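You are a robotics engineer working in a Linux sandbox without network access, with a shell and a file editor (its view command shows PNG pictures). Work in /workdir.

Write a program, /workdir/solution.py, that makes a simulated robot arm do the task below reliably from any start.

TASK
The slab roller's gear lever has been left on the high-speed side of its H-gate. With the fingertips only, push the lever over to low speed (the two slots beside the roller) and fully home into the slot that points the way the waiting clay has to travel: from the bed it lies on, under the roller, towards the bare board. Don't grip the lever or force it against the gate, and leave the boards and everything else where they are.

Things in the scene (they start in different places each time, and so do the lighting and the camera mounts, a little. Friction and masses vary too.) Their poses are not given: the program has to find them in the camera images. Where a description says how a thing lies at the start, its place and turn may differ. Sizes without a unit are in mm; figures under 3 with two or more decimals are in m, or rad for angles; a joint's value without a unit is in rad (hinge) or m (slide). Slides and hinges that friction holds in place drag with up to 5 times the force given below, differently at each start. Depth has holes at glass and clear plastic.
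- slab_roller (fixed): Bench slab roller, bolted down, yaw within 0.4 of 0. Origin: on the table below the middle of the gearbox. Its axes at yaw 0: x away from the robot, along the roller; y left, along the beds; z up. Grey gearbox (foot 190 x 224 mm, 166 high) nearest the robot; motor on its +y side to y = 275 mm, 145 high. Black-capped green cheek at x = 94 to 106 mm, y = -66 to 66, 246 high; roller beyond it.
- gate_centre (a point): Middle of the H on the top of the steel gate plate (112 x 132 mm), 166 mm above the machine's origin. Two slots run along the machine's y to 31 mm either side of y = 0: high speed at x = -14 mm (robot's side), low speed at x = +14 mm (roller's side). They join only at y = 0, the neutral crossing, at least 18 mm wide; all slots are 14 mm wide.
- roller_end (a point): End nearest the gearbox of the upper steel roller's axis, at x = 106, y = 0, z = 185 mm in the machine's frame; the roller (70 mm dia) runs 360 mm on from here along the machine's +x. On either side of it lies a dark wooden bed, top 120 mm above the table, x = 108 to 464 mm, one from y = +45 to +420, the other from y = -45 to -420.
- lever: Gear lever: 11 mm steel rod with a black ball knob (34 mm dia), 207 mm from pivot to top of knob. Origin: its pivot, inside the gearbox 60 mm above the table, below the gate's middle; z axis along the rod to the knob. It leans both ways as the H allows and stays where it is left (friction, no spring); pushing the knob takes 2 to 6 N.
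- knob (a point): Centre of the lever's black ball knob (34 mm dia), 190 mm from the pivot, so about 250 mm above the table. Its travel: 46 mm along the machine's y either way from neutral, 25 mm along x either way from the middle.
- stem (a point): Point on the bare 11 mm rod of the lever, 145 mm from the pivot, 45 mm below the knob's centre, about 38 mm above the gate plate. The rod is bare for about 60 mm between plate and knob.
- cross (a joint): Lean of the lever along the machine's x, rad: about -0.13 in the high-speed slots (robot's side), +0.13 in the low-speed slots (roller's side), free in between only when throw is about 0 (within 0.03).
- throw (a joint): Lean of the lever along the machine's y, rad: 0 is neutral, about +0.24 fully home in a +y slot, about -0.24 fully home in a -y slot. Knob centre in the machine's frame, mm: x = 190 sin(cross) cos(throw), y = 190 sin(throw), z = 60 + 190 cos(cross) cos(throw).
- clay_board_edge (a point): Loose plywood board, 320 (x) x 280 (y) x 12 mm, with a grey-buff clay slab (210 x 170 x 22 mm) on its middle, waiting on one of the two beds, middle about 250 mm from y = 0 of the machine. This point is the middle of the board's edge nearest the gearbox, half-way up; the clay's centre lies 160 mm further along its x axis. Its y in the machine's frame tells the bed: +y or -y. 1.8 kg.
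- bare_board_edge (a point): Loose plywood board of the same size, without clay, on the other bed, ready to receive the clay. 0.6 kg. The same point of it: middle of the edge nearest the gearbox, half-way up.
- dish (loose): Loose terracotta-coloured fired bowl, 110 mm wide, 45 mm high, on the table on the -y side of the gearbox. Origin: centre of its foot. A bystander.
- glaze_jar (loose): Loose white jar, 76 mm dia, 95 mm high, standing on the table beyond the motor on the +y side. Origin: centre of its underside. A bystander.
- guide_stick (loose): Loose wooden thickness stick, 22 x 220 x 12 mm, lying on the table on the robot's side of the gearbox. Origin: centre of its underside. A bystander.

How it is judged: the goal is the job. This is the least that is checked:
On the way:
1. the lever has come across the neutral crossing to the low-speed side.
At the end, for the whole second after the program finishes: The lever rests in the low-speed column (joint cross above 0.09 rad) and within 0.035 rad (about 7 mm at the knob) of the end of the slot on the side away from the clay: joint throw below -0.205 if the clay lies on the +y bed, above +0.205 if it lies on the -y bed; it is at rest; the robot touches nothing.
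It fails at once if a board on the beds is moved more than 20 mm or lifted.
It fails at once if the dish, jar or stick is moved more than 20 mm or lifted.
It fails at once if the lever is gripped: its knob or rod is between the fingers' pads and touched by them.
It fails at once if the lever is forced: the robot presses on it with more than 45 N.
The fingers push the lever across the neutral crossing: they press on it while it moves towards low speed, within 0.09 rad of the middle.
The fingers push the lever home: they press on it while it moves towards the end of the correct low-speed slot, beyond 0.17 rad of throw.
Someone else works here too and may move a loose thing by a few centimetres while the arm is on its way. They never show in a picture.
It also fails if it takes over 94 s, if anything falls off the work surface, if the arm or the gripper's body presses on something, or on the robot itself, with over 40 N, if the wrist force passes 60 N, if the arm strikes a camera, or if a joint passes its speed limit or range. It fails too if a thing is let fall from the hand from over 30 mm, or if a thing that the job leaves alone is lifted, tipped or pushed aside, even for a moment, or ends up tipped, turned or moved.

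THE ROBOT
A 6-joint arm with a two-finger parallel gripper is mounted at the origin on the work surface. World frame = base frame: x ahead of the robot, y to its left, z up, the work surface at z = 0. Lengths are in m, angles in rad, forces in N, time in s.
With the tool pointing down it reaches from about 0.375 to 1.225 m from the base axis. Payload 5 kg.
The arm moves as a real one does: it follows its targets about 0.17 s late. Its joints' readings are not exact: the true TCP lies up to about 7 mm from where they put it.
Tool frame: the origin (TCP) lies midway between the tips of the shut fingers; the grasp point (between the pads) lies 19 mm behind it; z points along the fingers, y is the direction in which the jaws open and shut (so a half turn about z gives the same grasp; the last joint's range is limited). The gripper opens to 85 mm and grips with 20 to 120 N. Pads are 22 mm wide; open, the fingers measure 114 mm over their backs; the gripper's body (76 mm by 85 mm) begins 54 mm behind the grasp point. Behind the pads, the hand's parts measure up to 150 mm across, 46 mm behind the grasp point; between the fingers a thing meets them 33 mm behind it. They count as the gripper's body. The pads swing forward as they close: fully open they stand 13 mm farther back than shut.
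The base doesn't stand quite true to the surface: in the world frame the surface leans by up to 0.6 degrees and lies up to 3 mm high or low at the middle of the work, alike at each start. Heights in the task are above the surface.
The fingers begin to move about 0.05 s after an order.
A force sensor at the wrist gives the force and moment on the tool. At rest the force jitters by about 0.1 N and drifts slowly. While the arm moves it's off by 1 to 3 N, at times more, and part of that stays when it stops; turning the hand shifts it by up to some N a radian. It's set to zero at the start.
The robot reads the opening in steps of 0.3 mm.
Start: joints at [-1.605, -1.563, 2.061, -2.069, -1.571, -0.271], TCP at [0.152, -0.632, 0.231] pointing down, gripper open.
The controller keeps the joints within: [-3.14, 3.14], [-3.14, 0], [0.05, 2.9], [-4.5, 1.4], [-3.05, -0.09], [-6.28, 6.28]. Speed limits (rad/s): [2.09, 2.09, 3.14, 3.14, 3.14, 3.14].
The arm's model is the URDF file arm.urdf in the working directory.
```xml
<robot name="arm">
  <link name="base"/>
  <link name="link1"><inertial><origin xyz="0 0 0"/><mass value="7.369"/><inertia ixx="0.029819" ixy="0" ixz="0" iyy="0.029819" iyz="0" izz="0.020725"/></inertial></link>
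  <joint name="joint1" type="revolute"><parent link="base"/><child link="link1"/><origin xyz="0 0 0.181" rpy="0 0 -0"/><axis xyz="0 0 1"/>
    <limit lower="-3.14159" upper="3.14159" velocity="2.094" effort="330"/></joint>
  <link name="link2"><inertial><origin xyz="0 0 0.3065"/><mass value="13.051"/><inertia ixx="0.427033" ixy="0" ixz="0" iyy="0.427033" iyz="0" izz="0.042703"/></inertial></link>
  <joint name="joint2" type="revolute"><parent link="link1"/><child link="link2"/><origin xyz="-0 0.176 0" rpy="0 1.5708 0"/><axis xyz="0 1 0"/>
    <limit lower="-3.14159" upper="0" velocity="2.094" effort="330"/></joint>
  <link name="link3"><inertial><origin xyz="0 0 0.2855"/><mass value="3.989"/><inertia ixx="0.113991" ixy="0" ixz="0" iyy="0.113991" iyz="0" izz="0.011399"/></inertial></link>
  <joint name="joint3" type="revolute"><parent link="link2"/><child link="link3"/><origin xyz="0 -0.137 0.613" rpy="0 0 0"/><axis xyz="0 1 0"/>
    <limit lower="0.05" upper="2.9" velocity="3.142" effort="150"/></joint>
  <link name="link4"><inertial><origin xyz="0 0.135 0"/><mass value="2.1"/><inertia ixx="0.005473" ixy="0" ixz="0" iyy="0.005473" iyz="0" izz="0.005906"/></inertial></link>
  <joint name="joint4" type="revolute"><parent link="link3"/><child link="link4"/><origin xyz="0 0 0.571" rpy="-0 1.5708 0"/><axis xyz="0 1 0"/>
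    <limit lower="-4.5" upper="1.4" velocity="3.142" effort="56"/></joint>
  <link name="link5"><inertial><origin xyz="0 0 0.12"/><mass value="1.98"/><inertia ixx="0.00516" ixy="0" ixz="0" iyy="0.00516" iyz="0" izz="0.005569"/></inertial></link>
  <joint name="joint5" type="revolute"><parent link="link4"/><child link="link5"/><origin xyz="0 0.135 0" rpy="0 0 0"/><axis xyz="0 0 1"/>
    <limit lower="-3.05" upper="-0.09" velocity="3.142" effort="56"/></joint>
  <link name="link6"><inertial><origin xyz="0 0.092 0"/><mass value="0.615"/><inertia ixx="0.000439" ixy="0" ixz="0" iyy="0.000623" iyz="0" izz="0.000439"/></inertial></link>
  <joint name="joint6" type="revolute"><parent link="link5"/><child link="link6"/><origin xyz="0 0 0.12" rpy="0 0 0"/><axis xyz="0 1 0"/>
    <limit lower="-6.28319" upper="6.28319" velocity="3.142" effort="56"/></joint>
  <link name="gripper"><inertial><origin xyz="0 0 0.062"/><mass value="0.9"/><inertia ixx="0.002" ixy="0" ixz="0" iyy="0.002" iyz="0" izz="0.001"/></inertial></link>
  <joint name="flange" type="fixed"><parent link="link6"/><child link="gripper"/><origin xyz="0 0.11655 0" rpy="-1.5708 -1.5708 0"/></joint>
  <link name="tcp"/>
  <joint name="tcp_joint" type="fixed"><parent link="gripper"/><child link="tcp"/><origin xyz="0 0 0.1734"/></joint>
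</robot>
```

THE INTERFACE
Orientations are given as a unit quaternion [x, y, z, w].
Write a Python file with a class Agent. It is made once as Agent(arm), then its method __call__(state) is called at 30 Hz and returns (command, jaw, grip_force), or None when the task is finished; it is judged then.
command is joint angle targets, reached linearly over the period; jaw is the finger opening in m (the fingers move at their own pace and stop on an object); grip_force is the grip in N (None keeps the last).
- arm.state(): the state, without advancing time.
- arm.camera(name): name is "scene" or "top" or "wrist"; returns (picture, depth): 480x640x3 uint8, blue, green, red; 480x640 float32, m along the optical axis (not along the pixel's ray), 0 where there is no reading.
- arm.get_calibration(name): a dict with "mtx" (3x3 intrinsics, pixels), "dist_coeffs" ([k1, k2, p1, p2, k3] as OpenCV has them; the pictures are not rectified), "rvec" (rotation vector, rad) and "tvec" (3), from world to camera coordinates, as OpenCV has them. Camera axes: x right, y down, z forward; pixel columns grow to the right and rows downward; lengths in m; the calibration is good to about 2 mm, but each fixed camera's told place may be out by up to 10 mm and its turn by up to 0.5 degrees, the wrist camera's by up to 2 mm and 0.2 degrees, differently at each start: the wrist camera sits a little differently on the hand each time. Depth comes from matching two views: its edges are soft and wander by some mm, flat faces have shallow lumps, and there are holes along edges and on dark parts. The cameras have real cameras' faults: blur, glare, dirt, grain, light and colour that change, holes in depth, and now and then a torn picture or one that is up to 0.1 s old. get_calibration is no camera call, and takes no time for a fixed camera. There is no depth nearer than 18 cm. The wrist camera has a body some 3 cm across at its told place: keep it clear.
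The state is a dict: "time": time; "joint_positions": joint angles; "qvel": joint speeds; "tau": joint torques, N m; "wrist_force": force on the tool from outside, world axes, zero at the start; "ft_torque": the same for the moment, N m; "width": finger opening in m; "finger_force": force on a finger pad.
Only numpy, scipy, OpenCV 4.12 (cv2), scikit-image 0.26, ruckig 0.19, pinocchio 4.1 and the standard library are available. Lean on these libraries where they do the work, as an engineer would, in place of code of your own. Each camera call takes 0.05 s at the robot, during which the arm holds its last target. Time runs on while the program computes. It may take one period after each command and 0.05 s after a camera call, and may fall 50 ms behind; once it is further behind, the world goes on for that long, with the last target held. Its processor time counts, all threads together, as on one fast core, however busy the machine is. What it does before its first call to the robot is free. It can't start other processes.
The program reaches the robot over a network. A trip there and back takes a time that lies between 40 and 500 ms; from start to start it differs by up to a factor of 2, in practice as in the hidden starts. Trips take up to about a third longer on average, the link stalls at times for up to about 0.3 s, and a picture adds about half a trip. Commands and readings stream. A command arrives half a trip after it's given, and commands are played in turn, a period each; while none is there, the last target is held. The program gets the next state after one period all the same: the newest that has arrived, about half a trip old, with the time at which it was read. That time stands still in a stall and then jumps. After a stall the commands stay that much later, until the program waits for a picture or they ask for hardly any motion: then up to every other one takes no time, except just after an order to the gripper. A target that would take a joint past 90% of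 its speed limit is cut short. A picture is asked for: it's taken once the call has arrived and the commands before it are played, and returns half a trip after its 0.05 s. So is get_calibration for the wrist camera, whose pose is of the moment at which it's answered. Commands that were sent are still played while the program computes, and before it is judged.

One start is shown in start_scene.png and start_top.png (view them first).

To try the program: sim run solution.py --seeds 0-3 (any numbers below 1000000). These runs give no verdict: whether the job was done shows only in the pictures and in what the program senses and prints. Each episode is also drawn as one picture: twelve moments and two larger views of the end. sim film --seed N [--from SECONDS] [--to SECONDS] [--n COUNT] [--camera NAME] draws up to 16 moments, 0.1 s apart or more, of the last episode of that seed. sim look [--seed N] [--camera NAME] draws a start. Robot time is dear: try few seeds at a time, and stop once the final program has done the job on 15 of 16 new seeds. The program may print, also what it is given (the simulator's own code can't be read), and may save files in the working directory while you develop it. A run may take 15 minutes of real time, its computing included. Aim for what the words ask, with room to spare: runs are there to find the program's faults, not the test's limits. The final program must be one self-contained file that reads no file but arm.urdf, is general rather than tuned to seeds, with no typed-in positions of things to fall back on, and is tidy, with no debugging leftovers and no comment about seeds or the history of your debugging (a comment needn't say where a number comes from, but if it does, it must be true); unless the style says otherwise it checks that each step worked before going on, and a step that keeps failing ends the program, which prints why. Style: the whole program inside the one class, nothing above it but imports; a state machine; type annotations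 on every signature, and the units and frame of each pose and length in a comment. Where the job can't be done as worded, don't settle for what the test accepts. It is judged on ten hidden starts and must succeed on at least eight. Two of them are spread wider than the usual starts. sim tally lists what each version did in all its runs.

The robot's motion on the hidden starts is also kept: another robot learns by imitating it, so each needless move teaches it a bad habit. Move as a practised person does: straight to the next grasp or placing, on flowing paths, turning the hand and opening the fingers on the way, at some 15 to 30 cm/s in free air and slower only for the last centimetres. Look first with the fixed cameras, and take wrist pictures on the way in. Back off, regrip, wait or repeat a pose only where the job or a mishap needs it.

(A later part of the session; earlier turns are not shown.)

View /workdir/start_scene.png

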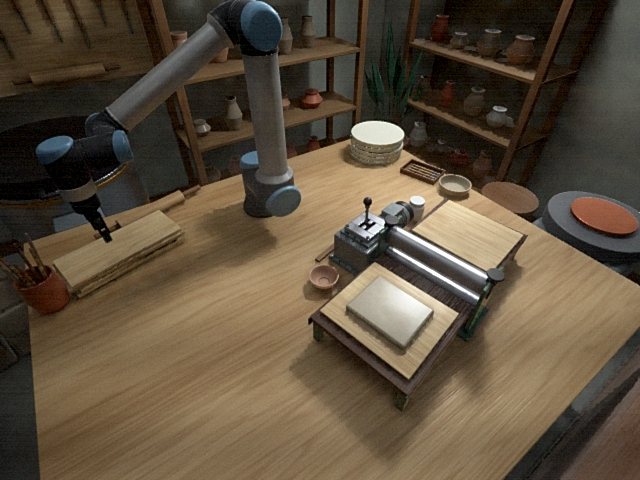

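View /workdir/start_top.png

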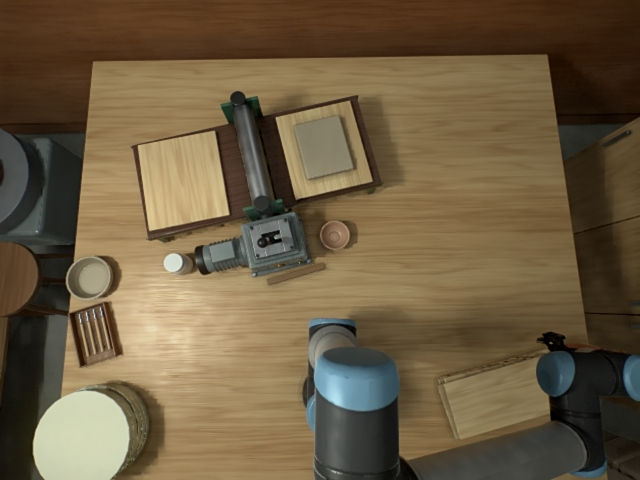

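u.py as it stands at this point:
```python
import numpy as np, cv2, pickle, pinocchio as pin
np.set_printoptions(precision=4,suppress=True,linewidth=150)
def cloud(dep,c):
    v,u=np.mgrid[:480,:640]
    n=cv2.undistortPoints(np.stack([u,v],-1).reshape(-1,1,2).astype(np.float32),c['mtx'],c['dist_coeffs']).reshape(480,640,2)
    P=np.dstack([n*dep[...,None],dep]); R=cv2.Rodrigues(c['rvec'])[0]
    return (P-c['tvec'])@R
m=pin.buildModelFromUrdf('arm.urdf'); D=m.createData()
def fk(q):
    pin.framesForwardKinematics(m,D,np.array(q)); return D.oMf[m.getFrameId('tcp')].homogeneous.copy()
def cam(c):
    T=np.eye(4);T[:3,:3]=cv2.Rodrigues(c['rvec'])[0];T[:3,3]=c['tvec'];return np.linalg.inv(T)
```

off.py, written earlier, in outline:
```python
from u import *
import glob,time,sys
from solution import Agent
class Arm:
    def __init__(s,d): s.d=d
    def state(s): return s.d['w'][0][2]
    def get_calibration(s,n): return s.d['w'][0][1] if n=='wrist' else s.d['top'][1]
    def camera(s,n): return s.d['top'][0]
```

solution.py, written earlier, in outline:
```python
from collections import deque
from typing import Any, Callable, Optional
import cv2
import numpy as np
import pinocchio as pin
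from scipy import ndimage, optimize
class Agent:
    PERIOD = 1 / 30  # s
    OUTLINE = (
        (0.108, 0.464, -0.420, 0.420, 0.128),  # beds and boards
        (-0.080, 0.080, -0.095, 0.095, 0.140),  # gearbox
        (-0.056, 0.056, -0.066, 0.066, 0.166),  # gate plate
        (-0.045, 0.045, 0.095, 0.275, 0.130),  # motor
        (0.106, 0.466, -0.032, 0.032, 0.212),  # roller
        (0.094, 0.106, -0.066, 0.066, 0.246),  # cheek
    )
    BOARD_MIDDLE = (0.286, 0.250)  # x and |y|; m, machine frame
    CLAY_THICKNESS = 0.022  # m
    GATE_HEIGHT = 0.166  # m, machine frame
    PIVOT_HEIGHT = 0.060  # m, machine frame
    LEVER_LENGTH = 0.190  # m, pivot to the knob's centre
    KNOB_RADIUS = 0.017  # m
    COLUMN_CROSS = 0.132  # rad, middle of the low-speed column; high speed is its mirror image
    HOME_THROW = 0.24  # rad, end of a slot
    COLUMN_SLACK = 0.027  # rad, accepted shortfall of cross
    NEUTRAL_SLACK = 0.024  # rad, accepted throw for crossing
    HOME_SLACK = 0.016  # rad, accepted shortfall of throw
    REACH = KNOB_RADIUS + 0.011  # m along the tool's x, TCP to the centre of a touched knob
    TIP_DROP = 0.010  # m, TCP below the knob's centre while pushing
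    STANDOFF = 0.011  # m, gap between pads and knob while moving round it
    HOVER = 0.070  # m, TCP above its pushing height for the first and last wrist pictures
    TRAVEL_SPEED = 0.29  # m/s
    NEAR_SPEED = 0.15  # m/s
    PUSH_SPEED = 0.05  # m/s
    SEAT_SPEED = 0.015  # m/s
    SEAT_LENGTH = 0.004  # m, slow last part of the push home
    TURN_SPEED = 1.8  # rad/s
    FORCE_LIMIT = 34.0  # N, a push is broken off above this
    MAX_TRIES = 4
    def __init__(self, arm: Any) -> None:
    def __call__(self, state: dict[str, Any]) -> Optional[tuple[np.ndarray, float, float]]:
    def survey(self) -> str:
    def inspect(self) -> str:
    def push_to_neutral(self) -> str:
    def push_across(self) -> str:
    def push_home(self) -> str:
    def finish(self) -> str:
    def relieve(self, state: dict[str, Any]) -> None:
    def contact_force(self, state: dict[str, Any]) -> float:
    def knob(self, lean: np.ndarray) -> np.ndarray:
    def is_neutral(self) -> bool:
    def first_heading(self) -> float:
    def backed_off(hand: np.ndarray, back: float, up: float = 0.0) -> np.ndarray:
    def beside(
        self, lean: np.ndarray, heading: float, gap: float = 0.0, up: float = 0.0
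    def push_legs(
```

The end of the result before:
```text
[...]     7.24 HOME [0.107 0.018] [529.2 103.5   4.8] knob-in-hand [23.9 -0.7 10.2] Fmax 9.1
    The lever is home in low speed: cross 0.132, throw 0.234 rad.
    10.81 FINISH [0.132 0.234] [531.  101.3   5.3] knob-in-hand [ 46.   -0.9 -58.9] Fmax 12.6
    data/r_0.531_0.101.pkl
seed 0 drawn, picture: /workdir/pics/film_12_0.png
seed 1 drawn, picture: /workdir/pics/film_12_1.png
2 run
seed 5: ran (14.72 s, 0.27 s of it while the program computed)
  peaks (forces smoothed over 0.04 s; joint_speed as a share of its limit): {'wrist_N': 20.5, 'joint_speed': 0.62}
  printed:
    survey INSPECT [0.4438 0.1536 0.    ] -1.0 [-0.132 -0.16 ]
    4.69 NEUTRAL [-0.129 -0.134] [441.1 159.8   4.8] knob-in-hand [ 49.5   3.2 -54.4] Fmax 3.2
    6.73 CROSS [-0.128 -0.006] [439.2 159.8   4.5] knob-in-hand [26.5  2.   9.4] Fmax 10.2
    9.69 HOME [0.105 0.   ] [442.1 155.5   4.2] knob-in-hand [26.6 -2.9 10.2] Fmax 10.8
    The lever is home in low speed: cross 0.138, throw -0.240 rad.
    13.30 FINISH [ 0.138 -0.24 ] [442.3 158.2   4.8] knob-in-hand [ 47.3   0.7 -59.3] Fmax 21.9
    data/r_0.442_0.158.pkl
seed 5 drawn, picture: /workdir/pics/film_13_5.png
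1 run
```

```bash
cd /workdir; cat > rv.py <<'E'
from u import *
import sys
from solution import Agent
from off import draw
class Arm:
    def __init__(s,d): s.d=d
    def state(s): return {'joint_positions':s.d['log'][0][1]}
    def get_calibration(s,n): return s.d['cal'][n]
    def camera(s,n): return s.d['pics'][0][1]
if __name__=='__main__':
  ims=[]
  for f in sys.argv[2:]:
    d=pickle.load(open(f,'rb'));a=Agent(Arm(d))
    for i,pre,M,l,r in d['ins'][:5]:
        _,(im,dep),st=d['pics'][i];g=cv2.cvtColor(im,cv2.COLOR_BGR2GRAY).astype(np.float32);mt=a.centred_mount(g);C=a.tool_pose(st['joint_positions'])*mt
        print(f,r,mt.translation[1].round(4),st['qvel'],st['wrist_force'],st['width'])
        ims.append(draw(a,im,pin.SE3(M).inverse()*C,l))
    if sys.argv[1]=='1':
      a.machine=pin.SE3(d['ins'][-1][2])
      for t,q,tg,F,k,w,ff in d['log'][::3]:
        if k and t<16: print('%.2f'%t,k,(a.hand_pose(q)*[1e3,1e3,1e3,1]).round(1),(a.hand_pose(tg)[:3]*1e3).round(1),(F@a.machine.rotation).round(1),round(w,4))
  while len(ims)%3: ims.append(ims[0]*0)
  cv2.imwrite('o.png',np.vstack([np.hstack(ims[i:i+3]) for i in range(0,len(ims),3)]))
E
python rv.py 1 data/r_0.538_-0.071.pkl data/r_0.442_0.158.pkl;python rv.py 0 data/r_0.538_-0.071.pkl data/r_0.531_0.101.pkl data/r_0.442_0.158.pkl >/dev/null
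```

View /workdir/o.png

```text
data/r_0.538_-0.071.pkl INSPECT 0.0029 [ 0.0036  0.001   0.0005 -0.0018  0.0006  0.0011] [ 0.1408  0.1661 -0.1349] 0.0
data/r_0.538_-0.071.pkl NEUTRAL 0.0029 [-0.0007 -0.0025  0.0004  0.0009  0.0013 -0.0001] [ 0.2212  0.0012 -0.2748] 0.0
data/r_0.538_-0.071.pkl CROSS 0.0029 [-0.003   0.0004 -0.0022 -0.0015 -0.0001 -0.0035] [-0.743   5.9464  4.4025] 0.0
data/r_0.538_-0.071.pkl HOME -0.0001 [ 0.0006  0.0015  0.0003  0.0001  0.0007 -0.0008] [-7.3738 -3.7616  3.6197] 0.0
data/r_0.538_-0.071.pkl HOME 0.0025 [ 0.0002 -0.0031 -0.0022  0.0076 -0.      0.0011] [-0.0954  0.0822 -0.0356] 0.0
4.84 2 [-19.4  55.2 302.2  -1.6] [-19.4  55.2 302.2] [ 0.1  0.1 -0.1] 0.0
4.96 2 [-19.4  55.2 302.2  -1.6] [-19.6  55.4 300.5] [ 0.1 -0.  -0.2] 0.0
5.06 2 [-19.4  55.2 302.2  -1.6] [-20.9  56.5 291.6] [ 0.1 -0.  -0.3] 0.0
5.17 2 [-19.4  55.2 302.2  -1.6] [-22.5  57.9 277.3] [-0.1 -0.4 -0.1] 0.0
5.27 2 [-19.4  55.3 301.2  -1.6] [-23.2  58.4 262.4] [ 0.5 -0.6  0.6] 0.0
5.37 2 [-20.1  55.8 296.1  -1.6] [-23.3  58.3 247.9] [ 0.2 -0.1  1.1] 0.0
5.47 2 [-21.3  56.9 285.7  -1.6] [-23.3  56.4 238.8] [-0.3  0.1  0.5] 0.0
5.57 2 [-22.3  57.7 272.4  -1.6] [-23.4  52.  237.1] [-0.5 -0.4  0.7] 0.0
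5.65 2 [-22.8  58.  260.7  -1.6] [-23.6  47.  237.2] [-0.4  0.2  0.4] 0.0
5.77 2 [-23.2  57.1 246.8  -1.6] [-23.7  42.  237.4] [ 0.5 -0.1 -0.8] 0.0
5.85 2 [-23.4  55.  241.2  -1.6] [-23.8  37.  237.5] [ 0.3  0.1 -0.8] 0.0
5.97 2 [-23.5  50.2 238.3  -1.6] [-23.9  32.3 237.6] [ 0.6 -0.1  0.5] 0.0
6.05 2 [-23.6  46.3 237.7  -1.6] [-24.   29.7 237.7] [0.1 0.1 0. ] 0.0
6.17 2 [-23.6  40.9 237.6  -1.6] [-24.   29.3 237.7] [-1.   7.   5.6] 0.0
6.27 2 [-23.7  36.1 237.7  -1.6] [-24.   29.3 237.7] [-0.8  6.3  4.9] 0.0
6.37 2 [-23.7  32.5 237.8  -1.6] [-24.   29.3 237.7] [-0.2  5.9  4.5] 0.0
6.81 3 [-23.8  29.5 237.9  -1.6] [-24.   29.4 237.7] [0.2 5.8 4.2] 0.0
6.92 3 [-23.8  29.5 237.9  -1.6] [-24.7  32.  237.7] [0.  5.9 4.3] 0.0
7.00 3 [-23.8  29.5 237.9  -1.6] [-28.8  37.5 237.8] [0.1 6.3 4.3] 0.0
7.12 3 [-23.8  29.6 237.9  -1.6] [-35.5  40.4 237.9] [0.4 4.3 3.1] 0.0
7.20 3 [-24.2  30.4 237.8  -1.6] [-42.1  38.9 237.9] [ 0.3 -0.1 -0.1] 0.0
7.32 3 [-26.5  34.1 237.8  -1.5] [-48.   35.3 237.9] [0.9 0.3 0.1] 0.0
7.39 3 [-29.9  36.9 237.8  -1.4] [-53.2  30.7 237.9] [-0.2  0.9  1.4] 0.0
7.51 3 [-36.6  38.7 237.9  -1.3] [-57.5  25.2 237.9] [-0.8  1.1 -0.4] 0.0
7.62 3 [-43.1  37.1 238.   -1.1] [-60.7  19.1 237.9] [-1.1  0.5 -0.5] 0.0
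7.71 3 [-48.3  34.1 238.   -0.9] [-62.8  12.4 237.9] [-1.6  1.3 -0.1] 0.0
7.82 3 [-53.6  29.2 238.   -0.7] [-62.9   6.8 238. ] [-1.5  1.  -0.4] 0.0
7.92 3 [-57.6  23.7 237.9  -0.5] [-59.7   4.5 238.1] [-2.4  1.8  1. ] 0.0
8.00 3 [-60.1  18.6 238.   -0.4] [-54.8   4.4 238.4] [-3.5 -0.5 -0. ] 0.0
8.12 3 [-62.   11.6 238.   -0.2] [-49.8   4.3 238.6] [-3.6 -0.6  0.4] 0.0
8.20 3 [-61.4   8.  238.   -0.1] [-44.8   4.3 238.8] [-3.8 -0.8  0.2] 0.0
8.32 3 [-57.8   5.5 238.2  -0. ] [-39.8   4.3 239.1] [-3.3 -1.4  0.1] 0.0
8.42 3 [-53.5   4.7 238.5  -0. ] [-34.8   4.3 239.3] [-3.3 -1.2  0.2] 0.0
8.52 3 [-48.9   4.4 238.7  -0. ] [-29.8   4.2 239.5] [-10.6  -0.5   5.6] 0.0
8.62 3 [-44.    4.2 239.   -0. ] [-24.8   4.2 239.4] [-10.2  -2.4   5.2] 0.0
8.70 3 [-39.8   4.1 239.3  -0. ] [-19.8   4.2 239.1] [-9.9 -2.2  5. ] 0.0
8.82 3 [-34.    4.1 239.5  -0. ] [-14.8   4.1 238.8] [-9.5 -1.7  4.2] 0.0
8.92 3 [-29.    4.  239.6  -0. ] [ -9.8   4.1 238.5] [-9.5 -2.   4.9] 0.0
9.02 3 [-24.    4.  239.5  -0. ] [ -5.2   4.1 238.2] [-9.2 -2.1  4.7] 0.0
9.11 3 [-19.4   4.  239.2  -0. ] [ -2.8   4.1 238. ] [-9.2 -2.   4.1] 0.0
9.21 3 [-14.4   4.  238.9  -0. ] [ -2.4   4.1 238. ] [-9.2 -2.5  3.7] 0.0
9.31 3 [ -9.6   3.9 238.6  -0. ] [ -2.4   4.1 238. ] [-8.3 -2.4  3.5] 0.0
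9.41 3 [ -5.8   3.9 238.4  -0. ] [ -2.4   4.1 238. ] [-8.1 -2.1  4.4] 0.0
9.89 4 [ -2.5   3.9 238.1  -0. ] [ -2.5   4.1 238. ] [-7.9 -2.5  3.6] 0.0
9.98 4 [ -2.5   3.9 238.1  -0. ] [ -5.1   5.  238. ] [-7.7 -2.3  3.6] 0.0
10.08 4 [ -2.5   3.9 238.1  -0. ] [-10.3  10.3 237.8] [-7.6 -2.3  3.6] 0.0
10.19 4 [ -2.7   3.9 238.1  -0. ] [-12.7  18.1 237.6] [-4.1 -1.7  1. ] 0.0
10.29 4 [ -4.4   4.9 238.   -0. ] [-10.9  24.9 237.6] [-2.8 -1.7  0.2] 0.0
10.39 4 [ -7.8   8.2 237.9  -0.1] [ -7.2  30.7 237.6] [-2.7 -1.2 -0.5] 0.0
10.49 4 [-10.6  13.9 237.7  -0.2] [ -2.4  35.8 237.6] [-2.8 -1.7 -0. ] 0.0
10.58 4 [-11.   19.7 237.7  -0.4] [  3.2  39.9 237.6] [-3.1 -0.7  0.7] 0.0
10.68 4 [ -9.2  25.8 237.6  -0.5] [  9.4  43.  237.6] [-1.8 -0.6  1.5] 0.0
10.78 4 [ -5.6  31.4 237.6  -0.7] [ 16.1  44.9 237.6] [-3.4 -0.8  0.1] 0.0
10.89 4 [ -0.4  36.5 237.6  -0.9] [ 21.4  44.6 237.6] [-1.  -0.5  0. ] 0.0
10.98 4 [  4.7  40.  237.6  -1.1] [ 23.2  41.  237.5] [-1.  -0.1 -0.1] 0.0
11.09 4 [ 11.4  43.  237.6  -1.2] [ 23.1  36.1 237.4] [-0.5 -0.8 -0.2] 0.0
11.19 4 [ 17.1  44.  237.6  -1.4] [ 23.   31.1 237.2] [-0.7  1.3 -0.5] 0.0
11.26 4 [ 19.9  43.3 237.6  -1.5] [ 22.9  26.1 237.1] [-0.3 -0.   0.3] 0.0
11.39 4 [ 22.3  39.  237.4  -1.5] [ 22.8  21.1 237. ] [ 0.1  0.1 -0. ] 0.0
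11.49 4 [ 22.8  34.5 237.3  -1.6] [ 22.8  16.1 236.8] [-0.   0.4 -0.9] 0.0
11.56 4 [ 22.9  31.3 237.2  -1.6] [ 22.6  11.1 236.5] [-0.2  0.   0.2] 0.0
11.69 4 [ 23.   25.  237.2  -1.6] [ 22.4   6.2 235.8] [0.2 5.8 4.8] 0.0
11.78 4 [ 23.1  20.4 237.2  -1.6] [ 22.2   1.3 234.9] [1.5 5.6 4.6] 0.0
11.88 4 [ 23.   15.4 237.   -1.6] [ 21.9  -3.6 234. ] [1.2 5.4 3.8] 0.0
11.99 4 [ 22.8  10.  236.5  -1.6] [ 21.7  -8.4 233.1] [1.6 5.6 3.9] 0.0
12.09 4 [ 22.6   5.1 235.7  -1.6] [ 21.6 -12.  232.6] [2.  5.6 4. ] 0.0
12.18 4 [ 22.4   1.  235.   -1.6] [ 21.6 -13.9 232.4] [1.5 5.2 3.6] 0.0
12.27 4 [ 22.2  -3.5 234.2  -1.6] [ 21.6 -14.8 232.4] [1.1 5.4 3.5] 0.0
12.38 4 [ 22.   -8.2 233.4  -1.6] [ 21.5 -12.6 233.6] [1.4 5.2 3.5] 0.0
12.49 4 [ 21.8 -11.8 232.9  -1.6] [ 21.5  -8.7 241.2] [1.6 5.3 3.9] 0.0
12.58 4 [ 21.8 -13.4 232.7  -1.6] [ 21.5  -5.2 254.8] [1.8 4.6 3.1] 0.0
12.69 4 [ 21.6 -13.  233.3  -1.6] [ 21.5  -1.7 269.4] [-0.1 -0.4 -0.8] 0.0
12.79 4 [ 21.4 -10.7 237.4  -1.6] [ 21.5   1.7 284. ] [-0.2  0.3 -1.1] 0.0
12.88 4 [ 21.5  -7.8 245.9  -1.6] [ 21.5   4.7 296.6] [-0.3  0.4 -0.4] 0.0
12.97 4 [ 21.6  -4.8 257.4  -1.6] [ 21.5   5.9 302. ] [ 0.7 -0.5  0.1] 0.0
13.09 4 [ 21.7  -0.9 273.6  -1.6] [ 21.5   6.  302.4] [ 0.5  0.3 -0.2] 0.0
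13.19 4 [ 21.8   2.2 286.9  -1.6] [ 21.5   6.  302.4] [0.3 0.4 0.8] 0.0
13.28 5 [ 21.8   4.1 295.   -1.6] [ 21.5   6.  302.4] [-0.1  0.5  0.1] 0.0
13.71 5 [ 21.5   6.  302.4  -1.6] [ 21.6   5.9 301.9] [ 0.1 -0.   0. ] 0.0
13.80 5 [ 21.5   6.  302.4  -1.6] [ 22.5   4.7 295.8] [-0.  -0.  -0.1] 0.0
13.90 5 [ 21.5   6.  302.4  -1.6] [ 24.3   2.3 282.8] [ 0. -0.  0.] 0.0
14.01 5 [ 21.7   5.8 301.8  -1.6] [ 25.7   0.5 268. ] [-0.   0.1  0.6] 0.0
14.11 5 [ 22.3   5.1 298.5  -1.6] [ 26.    0.1 253.1] [0.  0.3 1.3] 0.0
14.21 5 [ 23.5   3.6 290.5  -1.6] [ 25.9  -0.6 240.1] [0.4 0.1 1. ] 0.0
14.31 5 [ 24.8   1.8 278.5  -1.6] [ 25.6  -3.7 234.5] [0.1 0.4 0.7] 0.0
14.39 5 [ 25.5   0.8 267.1  -1.6] [ 25.2  -8.5 233.8] [ 0.4 -0.5  0.2] 0.0
14.51 5 [ 25.9  -0.1 251.   -1.6] [ 24.4 -12.4 233.3] [0.3 0.4 0.4] 0.0
14.61 5 [ 25.7  -1.9 241.2  -1.6] [ 24.  -14.5 233.1] [ 0.2  0.  -0.5] 0.0
14.71 5 [ 25.4  -5.3 236.3  -1.6] [ 24.  -15.8 233.1] [ 0.1  0.1 -0.4] 0.0
14.81 5 [ 24.9  -9.2 234.4  -1.6] [ 24.  -14.7 233.5] [0.4 0.2 0.3] 0.0
14.88 5 [ 24.5 -11.6 233.7  -1.6] [ 24.  -10.9 238.7] [-0.2 -0.5 -0.4] 0.0
14.99 5 [ 24.2 -13.9 233.3  -1.6] [ 24.   -7.3 251.1] [0.8 4.9 2. ] 0.0
15.10 5 [ 24.1 -14.5 233.3  -1.6] [ 23.9  -3.8 265.7] [ 2.1  3.5 -0.4] 0.0
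15.20 5 [ 23.9 -13.  235.4  -1.6] [ 23.9  -0.4 280.3] [ 0.1 -0.5 -0.8] 0.0
15.30 5 [ 23.8 -10.1 242.5  -1.6] [ 23.9   2.8 294. ] [-0.2 -0.  -1. ] 0.0
15.41 5 [ 24.   -6.6 255.2  -1.6] [ 23.9   4.7 301.8] [ 0.1 -0.6  0.6] 0.0
15.51 5 [ 24.1  -3.3 268.8  -1.6] [ 23.9   5.  303.1] [ 0.1 -0.2 -0.1] 0.0
15.59 5 [ 24.1  -0.5 280.5  -1.6] [ 23.9   5.  303.1] [ 0.3 -0.5  0.4] 0.0
15.70 5 [ 24.2   2.4 293.1  -1.6] [ 23.9   5.  303.1] [0.2 0.2 1. ] 0.0
data/r_0.442_0.158.pkl NEUTRAL 0.0029 [ 0.0074 -0.0021  0.0003  0.0008 -0.0017 -0.0075] [ 0.5557 -1.6509  0.1905] 0.0
data/r_0.442_0.158.pkl CROSS 0.0001 [ 0.0025  0.0003 -0.0013 -0.0007 -0.      0.0012] [-0.3039 -7.6954  4.7662] 0.0
data/r_0.442_0.158.pkl HOME 0.0061 [ 0.0032  0.0028 -0.0009  0.0001 -0.0006 -0.0005] [-5.3072 -0.3981  4.2054] 0.0
data/r_0.442_0.158.pkl FINISH 0.0029 [ 0.0017 -0.0011 -0.0058  0.0099 -0.0002  0.0011] [ 0.4927 -0.0819 -0.0945] 0.0
4.78 1 [-24.1 -73.1 301.1   1.5] [-24.2 -73.  301.1] [ 0.7 -2.   0.1] 0.0
4.89 1 [-24.1 -73.  301.1   1.5] [-24.3 -72.4 299.5] [ 0.7 -1.9 -0.2] 0.0
4.98 1 [-24.2 -73.  301.1   1.5] [-25.  -69.1 291.1] [ 0.7 -2.   0.1] 0.0
5.08 1 [-24.2 -72.9 300.9   1.5] [-25.9 -64.7 277.5] [ 0.7 -1.7  0.1] 0.0
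5.18 1 [-24.2 -72.  298.8   1.5] [-26.2 -62.8 262.8] [ 1.  -2.3  1.3] 0.0
5.28 1 [-24.6 -69.4 291.8   1.6] [-26.3 -62.6 248.3] [ 0.9 -2.1  0.7] 0.0
5.38 1 [-25.3 -66.2 280.4   1.6] [-26.3 -60.7 238.9] [ 0.6 -1.  -0.3] 0.0
5.49 1 [-25.7 -63.9 265.6   1.6] [-26.2 -56.4 237. ] [ 0.5 -1.6 -0.2] 0.0
5.59 1 [-26.  -62.7 252.3   1.6] [-26.2 -51.5 237.3] [ 1.4 -1.5 -1.1] 0.0
5.69 1 [-26.2 -60.5 243.2   1.6] [-26.2 -46.5 237.6] [ 0.6 -2.2 -0.8] 0.0
5.78 1 [-26.3 -57.2 239.4   1.6] [-26.2 -41.5 237.8] [ 0.7 -1.9  0.1] 0.0
5.89 1 [-26.3 -52.4 238.    1.6] [-26.2 -36.5 238. ] [ 0.5 -2.   0.1] 0.0
5.98 1 [-26.  -48.2 238.    1.6] [-26.2 -31.5 238.2] [-1.  -9.4  6.4] 0.0
6.08 1 [-25.8 -43.3 238.3   1.6] [-26.1 -27.6 238.3] [ 0.5 -8.9  5.4] 0.0
6.19 1 [-25.8 -37.9 238.5   1.6] [-26.1 -26.4 238.4] [ 0.4 -9.2  5.3] 0.0
6.29 1 [-25.8 -33.1 238.6   1.6] [-26.1 -26.3 238.4] [ 0.1 -8.1  4.7] 0.0
6.38 1 [-25.8 -30.  238.7   1.6] [-26.1 -26.3 238.4] [ 0.7 -7.5  5.1] 0.0
6.48 2 [-25.8 -27.7 238.7   1.6] [-26.1 -26.3 238.4] [ 1.2 -7.5  4.6] 0.0
6.88 2 [-25.8 -26.6 238.8   1.6] [-26.2 -26.9 238.4] [ 1.  -7.5  4.9] 0.0
6.98 2 [-25.8 -26.6 238.8   1.6] [-28.1 -30.6 238.3] [ 0.9 -7.8  4.6] 0.0
7.08 2 [-25.8 -26.7 238.8   1.6] [-34.1 -35.3 238.2] [ 1.3 -6.2  3.3] 0.0
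7.16 2 [-26.3 -27.4 238.5   1.6] [-41.4 -35.9 238.2] [ 0.3 -1.7  0. ] 0.0
7.28 2 [-29.  -30.9 238.3   1.5] [-47.7 -33.2 238.2] [ 0.9 -2.   0.4] 0.0
7.38 2 [-33.4 -33.7 238.3   1.4] [-53.3 -29.1 238.2] [ 1.5 -2.2 -0. ] 0.0
7.47 2 [-39.5 -34.6 238.2   1.2] [-58.1 -24.  238.2] [ 1.3 -2.2 -0.1] 0.0
7.58 2 [-45.6 -33.  238.2   1.1] [-61.8 -18.1 238.2] [-0.1 -2.4 -0.5] 0.0
7.68 2 [-51.7 -29.3 238.2   0.9] [-64.5 -11.7 238.2] [-1.  -1.9 -0.4] 0.0
7.77 2 [-55.8 -25.5 238.2   0.7] [-65.8  -5.2 238.2] [ 0.5 -1.1 -0. ] 0.0
7.88 2 [-60.2 -19.6 238.2   0.5] [-64.2  -1.1 238.3] [ 0.  -2.6  0.1] 0.0
7.97 2 [-63.1 -13.5 238.2   0.4] [-59.8  -0.4 238.5] [-0.1 -0.5  0.1] 0.0
8.08 2 [-64.6  -7.1 238.2   0.2] [-54.8  -0.3 238.7] [-0.  -1.3 -0. ] 0.0
8.18 2 [-63.4  -3.1 238.3   0.1] [-49.8  -0.3 238.9] [-0.3 -0.9 -0.2] 0.0
8.26 2 [-61.   -1.7 238.4   0. ] [-44.8  -0.3 239.1] [-0.2  0.  -0.1] 0.0
8.38 2 [-56.   -0.7 238.6   0. ] [-39.8  -0.2 239.3] [-0.1 -1.3 -0.7] 0.0
8.47 2 [-51.3  -0.4 238.8   0. ] [-34.8  -0.2 239.5] [-7.4 -1.2  4.4] -0.0
8.57 2 [-46.9  -0.3 239.1   0. ] [-29.8  -0.1 239.6] [-7.1 -0.3  5.5] 0.0
8.67 2 [-42.   -0.2 239.3   0. ] [-24.8  -0.1 239.3] [-6.8 -0.3  5.2] 0.0
8.78 2 [-36.1  -0.1 239.5   0. ] [-19.8  -0.1 239. ] [-6.5 -0.6  5.6] 0.0
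8.88 2 [-31.5  -0.1 239.5   0. ] [-14.9  -0.  238.6] [-6.6 -0.5  5.9] 0.0
8.97 2 [-26.5  -0.1 239.4   0. ] [-10.    0.  238.3] [-6.6 -0.9  5. ] 0.0
9.07 2 [-21.6  -0.  239.1   0. ] [ -6.9   0.  238.1] [-6.3 -0.9  4.8] 0.0
9.18 2 [-16.6   0.  238.8   0. ] [ -6.3   0.  238.1] [-6.2 -0.8  4.8] 0.0
9.28 2 [-12.    0.  238.5   0. ] [ -6.3   0.  238.1] [-5.6 -1.2  4.3] 0.0
9.38 2 [ -8.8   0.  238.3   0. ] [ -6.3   0.  238.1] [-5.1 -0.8  4.3] 0.0
9.72 3 [ -6.5   0.1 238.1   0. ] [ -6.3   0.  238.1] [-5.1 -1.1  4.1] 0.0
9.82 3 [ -6.4   0.1 238.1   0. ] [ -7.7   0.2 238.1] [-5.3 -1.3  4.1] 0.0
9.92 3 [ -6.4   0.1 238.1   0. ] [-12.3   2.1 238.1] [-5.2 -1.2  4.2] 0.0
10.03 3 [ -6.6   0.1 238.1   0. ] [-15.9   6.8 238.3] [-1.8 -0.8  1.3] 0.0
10.12 3 [ -8.1   0.5 238.1  -0. ] [-15.3  12.8 238.3] [ 0.2 -0.9  0.2] 0.0
10.22 3 [-11.3   2.3 238.1  -0.1] [-12.   18.9 238.3] [ 0.  -1.1 -0. ] 0.0
10.32 3 [-14.2   6.6 238.2  -0.2] [ -7.7  24.3 238.3] [-1.  -0.5  0.7] 0.0
10.40 3 [-14.5  10.3 238.3  -0.3] [ -2.4  28.8 238.3] [-1.5 -0.8  0.1] 0.0
10.52 3 [-12.4  16.7 238.4  -0.5] [  3.6  32.3 238.3] [-1.8 -0.5  0.1] 0.0
10.62 3 [ -8.8  22.  238.4  -0.7] [ 10.1  34.8 238.3] [-0.2  0.3 -0.6] 0.0
10.70 3 [ -4.9  25.9 238.4  -0.8] [ 16.4  35.6 238.3] [-1.2 -0.5 -0. ] 0.0
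10.82 3 [  2.   30.8 238.4  -1.1] [ 19.9  33.3 238.2] [ 0.3  0.7 -0.3] 0.0
10.92 3 [  7.7  33.3 238.4  -1.2] [ 20.7  28.6 237.9] [-0.4  0.3  0.7] 0.0
11.02 3 [ 13.7  34.4 238.4  -1.4] [ 21.1  23.6 237.7] [0.3 0.4 1. ] 0.0
11.12 3 [ 17.7  33.1 238.3  -1.5] [ 21.5  18.6 237.4] [1.3 0.4 0.4] 0.0
11.22 3 [ 19.8  29.4 238.   -1.5] [ 21.8  13.7 237.2] [ 1.  -0.3 -0.4] 0.0
11.32 3 [ 20.6  25.6 237.8  -1.6] [ 22.2   8.7 236.9] [-2.7  6.7  3.4] -0.0
11.41 3 [ 21.2  21.2 237.7  -1.6] [ 22.6   3.7 236.4] [-2.1  6.3  4. ] 0.0
11.50 3 [ 21.7  16.7 237.5  -1.6] [ 23.1  -1.1 235.5] [-2.4  6.1  3.7] 0.0
11.62 3 [ 22.1  10.9 237.2  -1.6] [ 23.6  -6.  234.4] [-1.5  6.1  4.1] 0.0
11.72 3 [ 22.6   6.1 236.8  -1.6] [ 24.1 -10.9 233.4] [-0.8 10.9  6.4] 0.0
11.82 3 [ 23.6   1.2 236.5  -1.6] [ 24.4 -14.9 232.6] [ 6.8 16.7  5.6] -0.0
11.92 3 [ 24.5  -3.2 236.   -1.6] [ 24.6 -17.3 232.3] [10.9 16.7  7. ] -0.0
12.00 3 [ 24.8  -7.5 235.1  -1.6] [ 24.6 -18.6 232.3] [4.  9.4 5.8] -0.0
12.12 3 [ 24.7 -12.6 233.7  -1.6] [ 24.6 -17.5 232.7] [1.5 7.5 5.8] 0.0
12.22 3 [ 24.8 -15.5 233.1  -1.6] [ 24.6 -13.8 237.8] [0.4 6.9 5.4] 0.0
12.30 3 [ 24.8 -17.  232.9  -1.6] [ 24.5 -10.1 250.2] [-0.7  6.4  4.6] 0.0
12.42 3 [ 24.6 -16.8 233.3  -1.6] [ 24.5  -6.7 264.7] [ 0.7 -0.  -0.7] 0.0
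12.52 3 [ 24.4 -14.6 237.4  -1.6] [ 24.5  -3.2 279.3] [ 0.3 -0.4 -1. ] 0.0
12.62 3 [ 24.5 -11.1 248.   -1.6] [ 24.5   0.  293.1] [ 0.6 -0.3 -0.6] 0.0
12.72 3 [ 24.6  -8.  259.8  -1.6] [ 24.5   1.9 301. ] [ 0.8  0.6 -0.1] 0.0
12.82 3 [ 24.7  -4.6 273.7  -1.6] [ 24.5   2.2 302.3] [ 0.5  0.5 -0. ] 0.0
12.91 3 [ 24.8  -1.7 286.   -1.6] [ 24.5   2.2 302.3] [ 0.6  0.2 -0.2] 0.0
13.03 3 [ 24.8   0.8 296.6  -1.6] [ 24.5   2.2 302.3] [-0.3  0.2  0.7] 0.0
```

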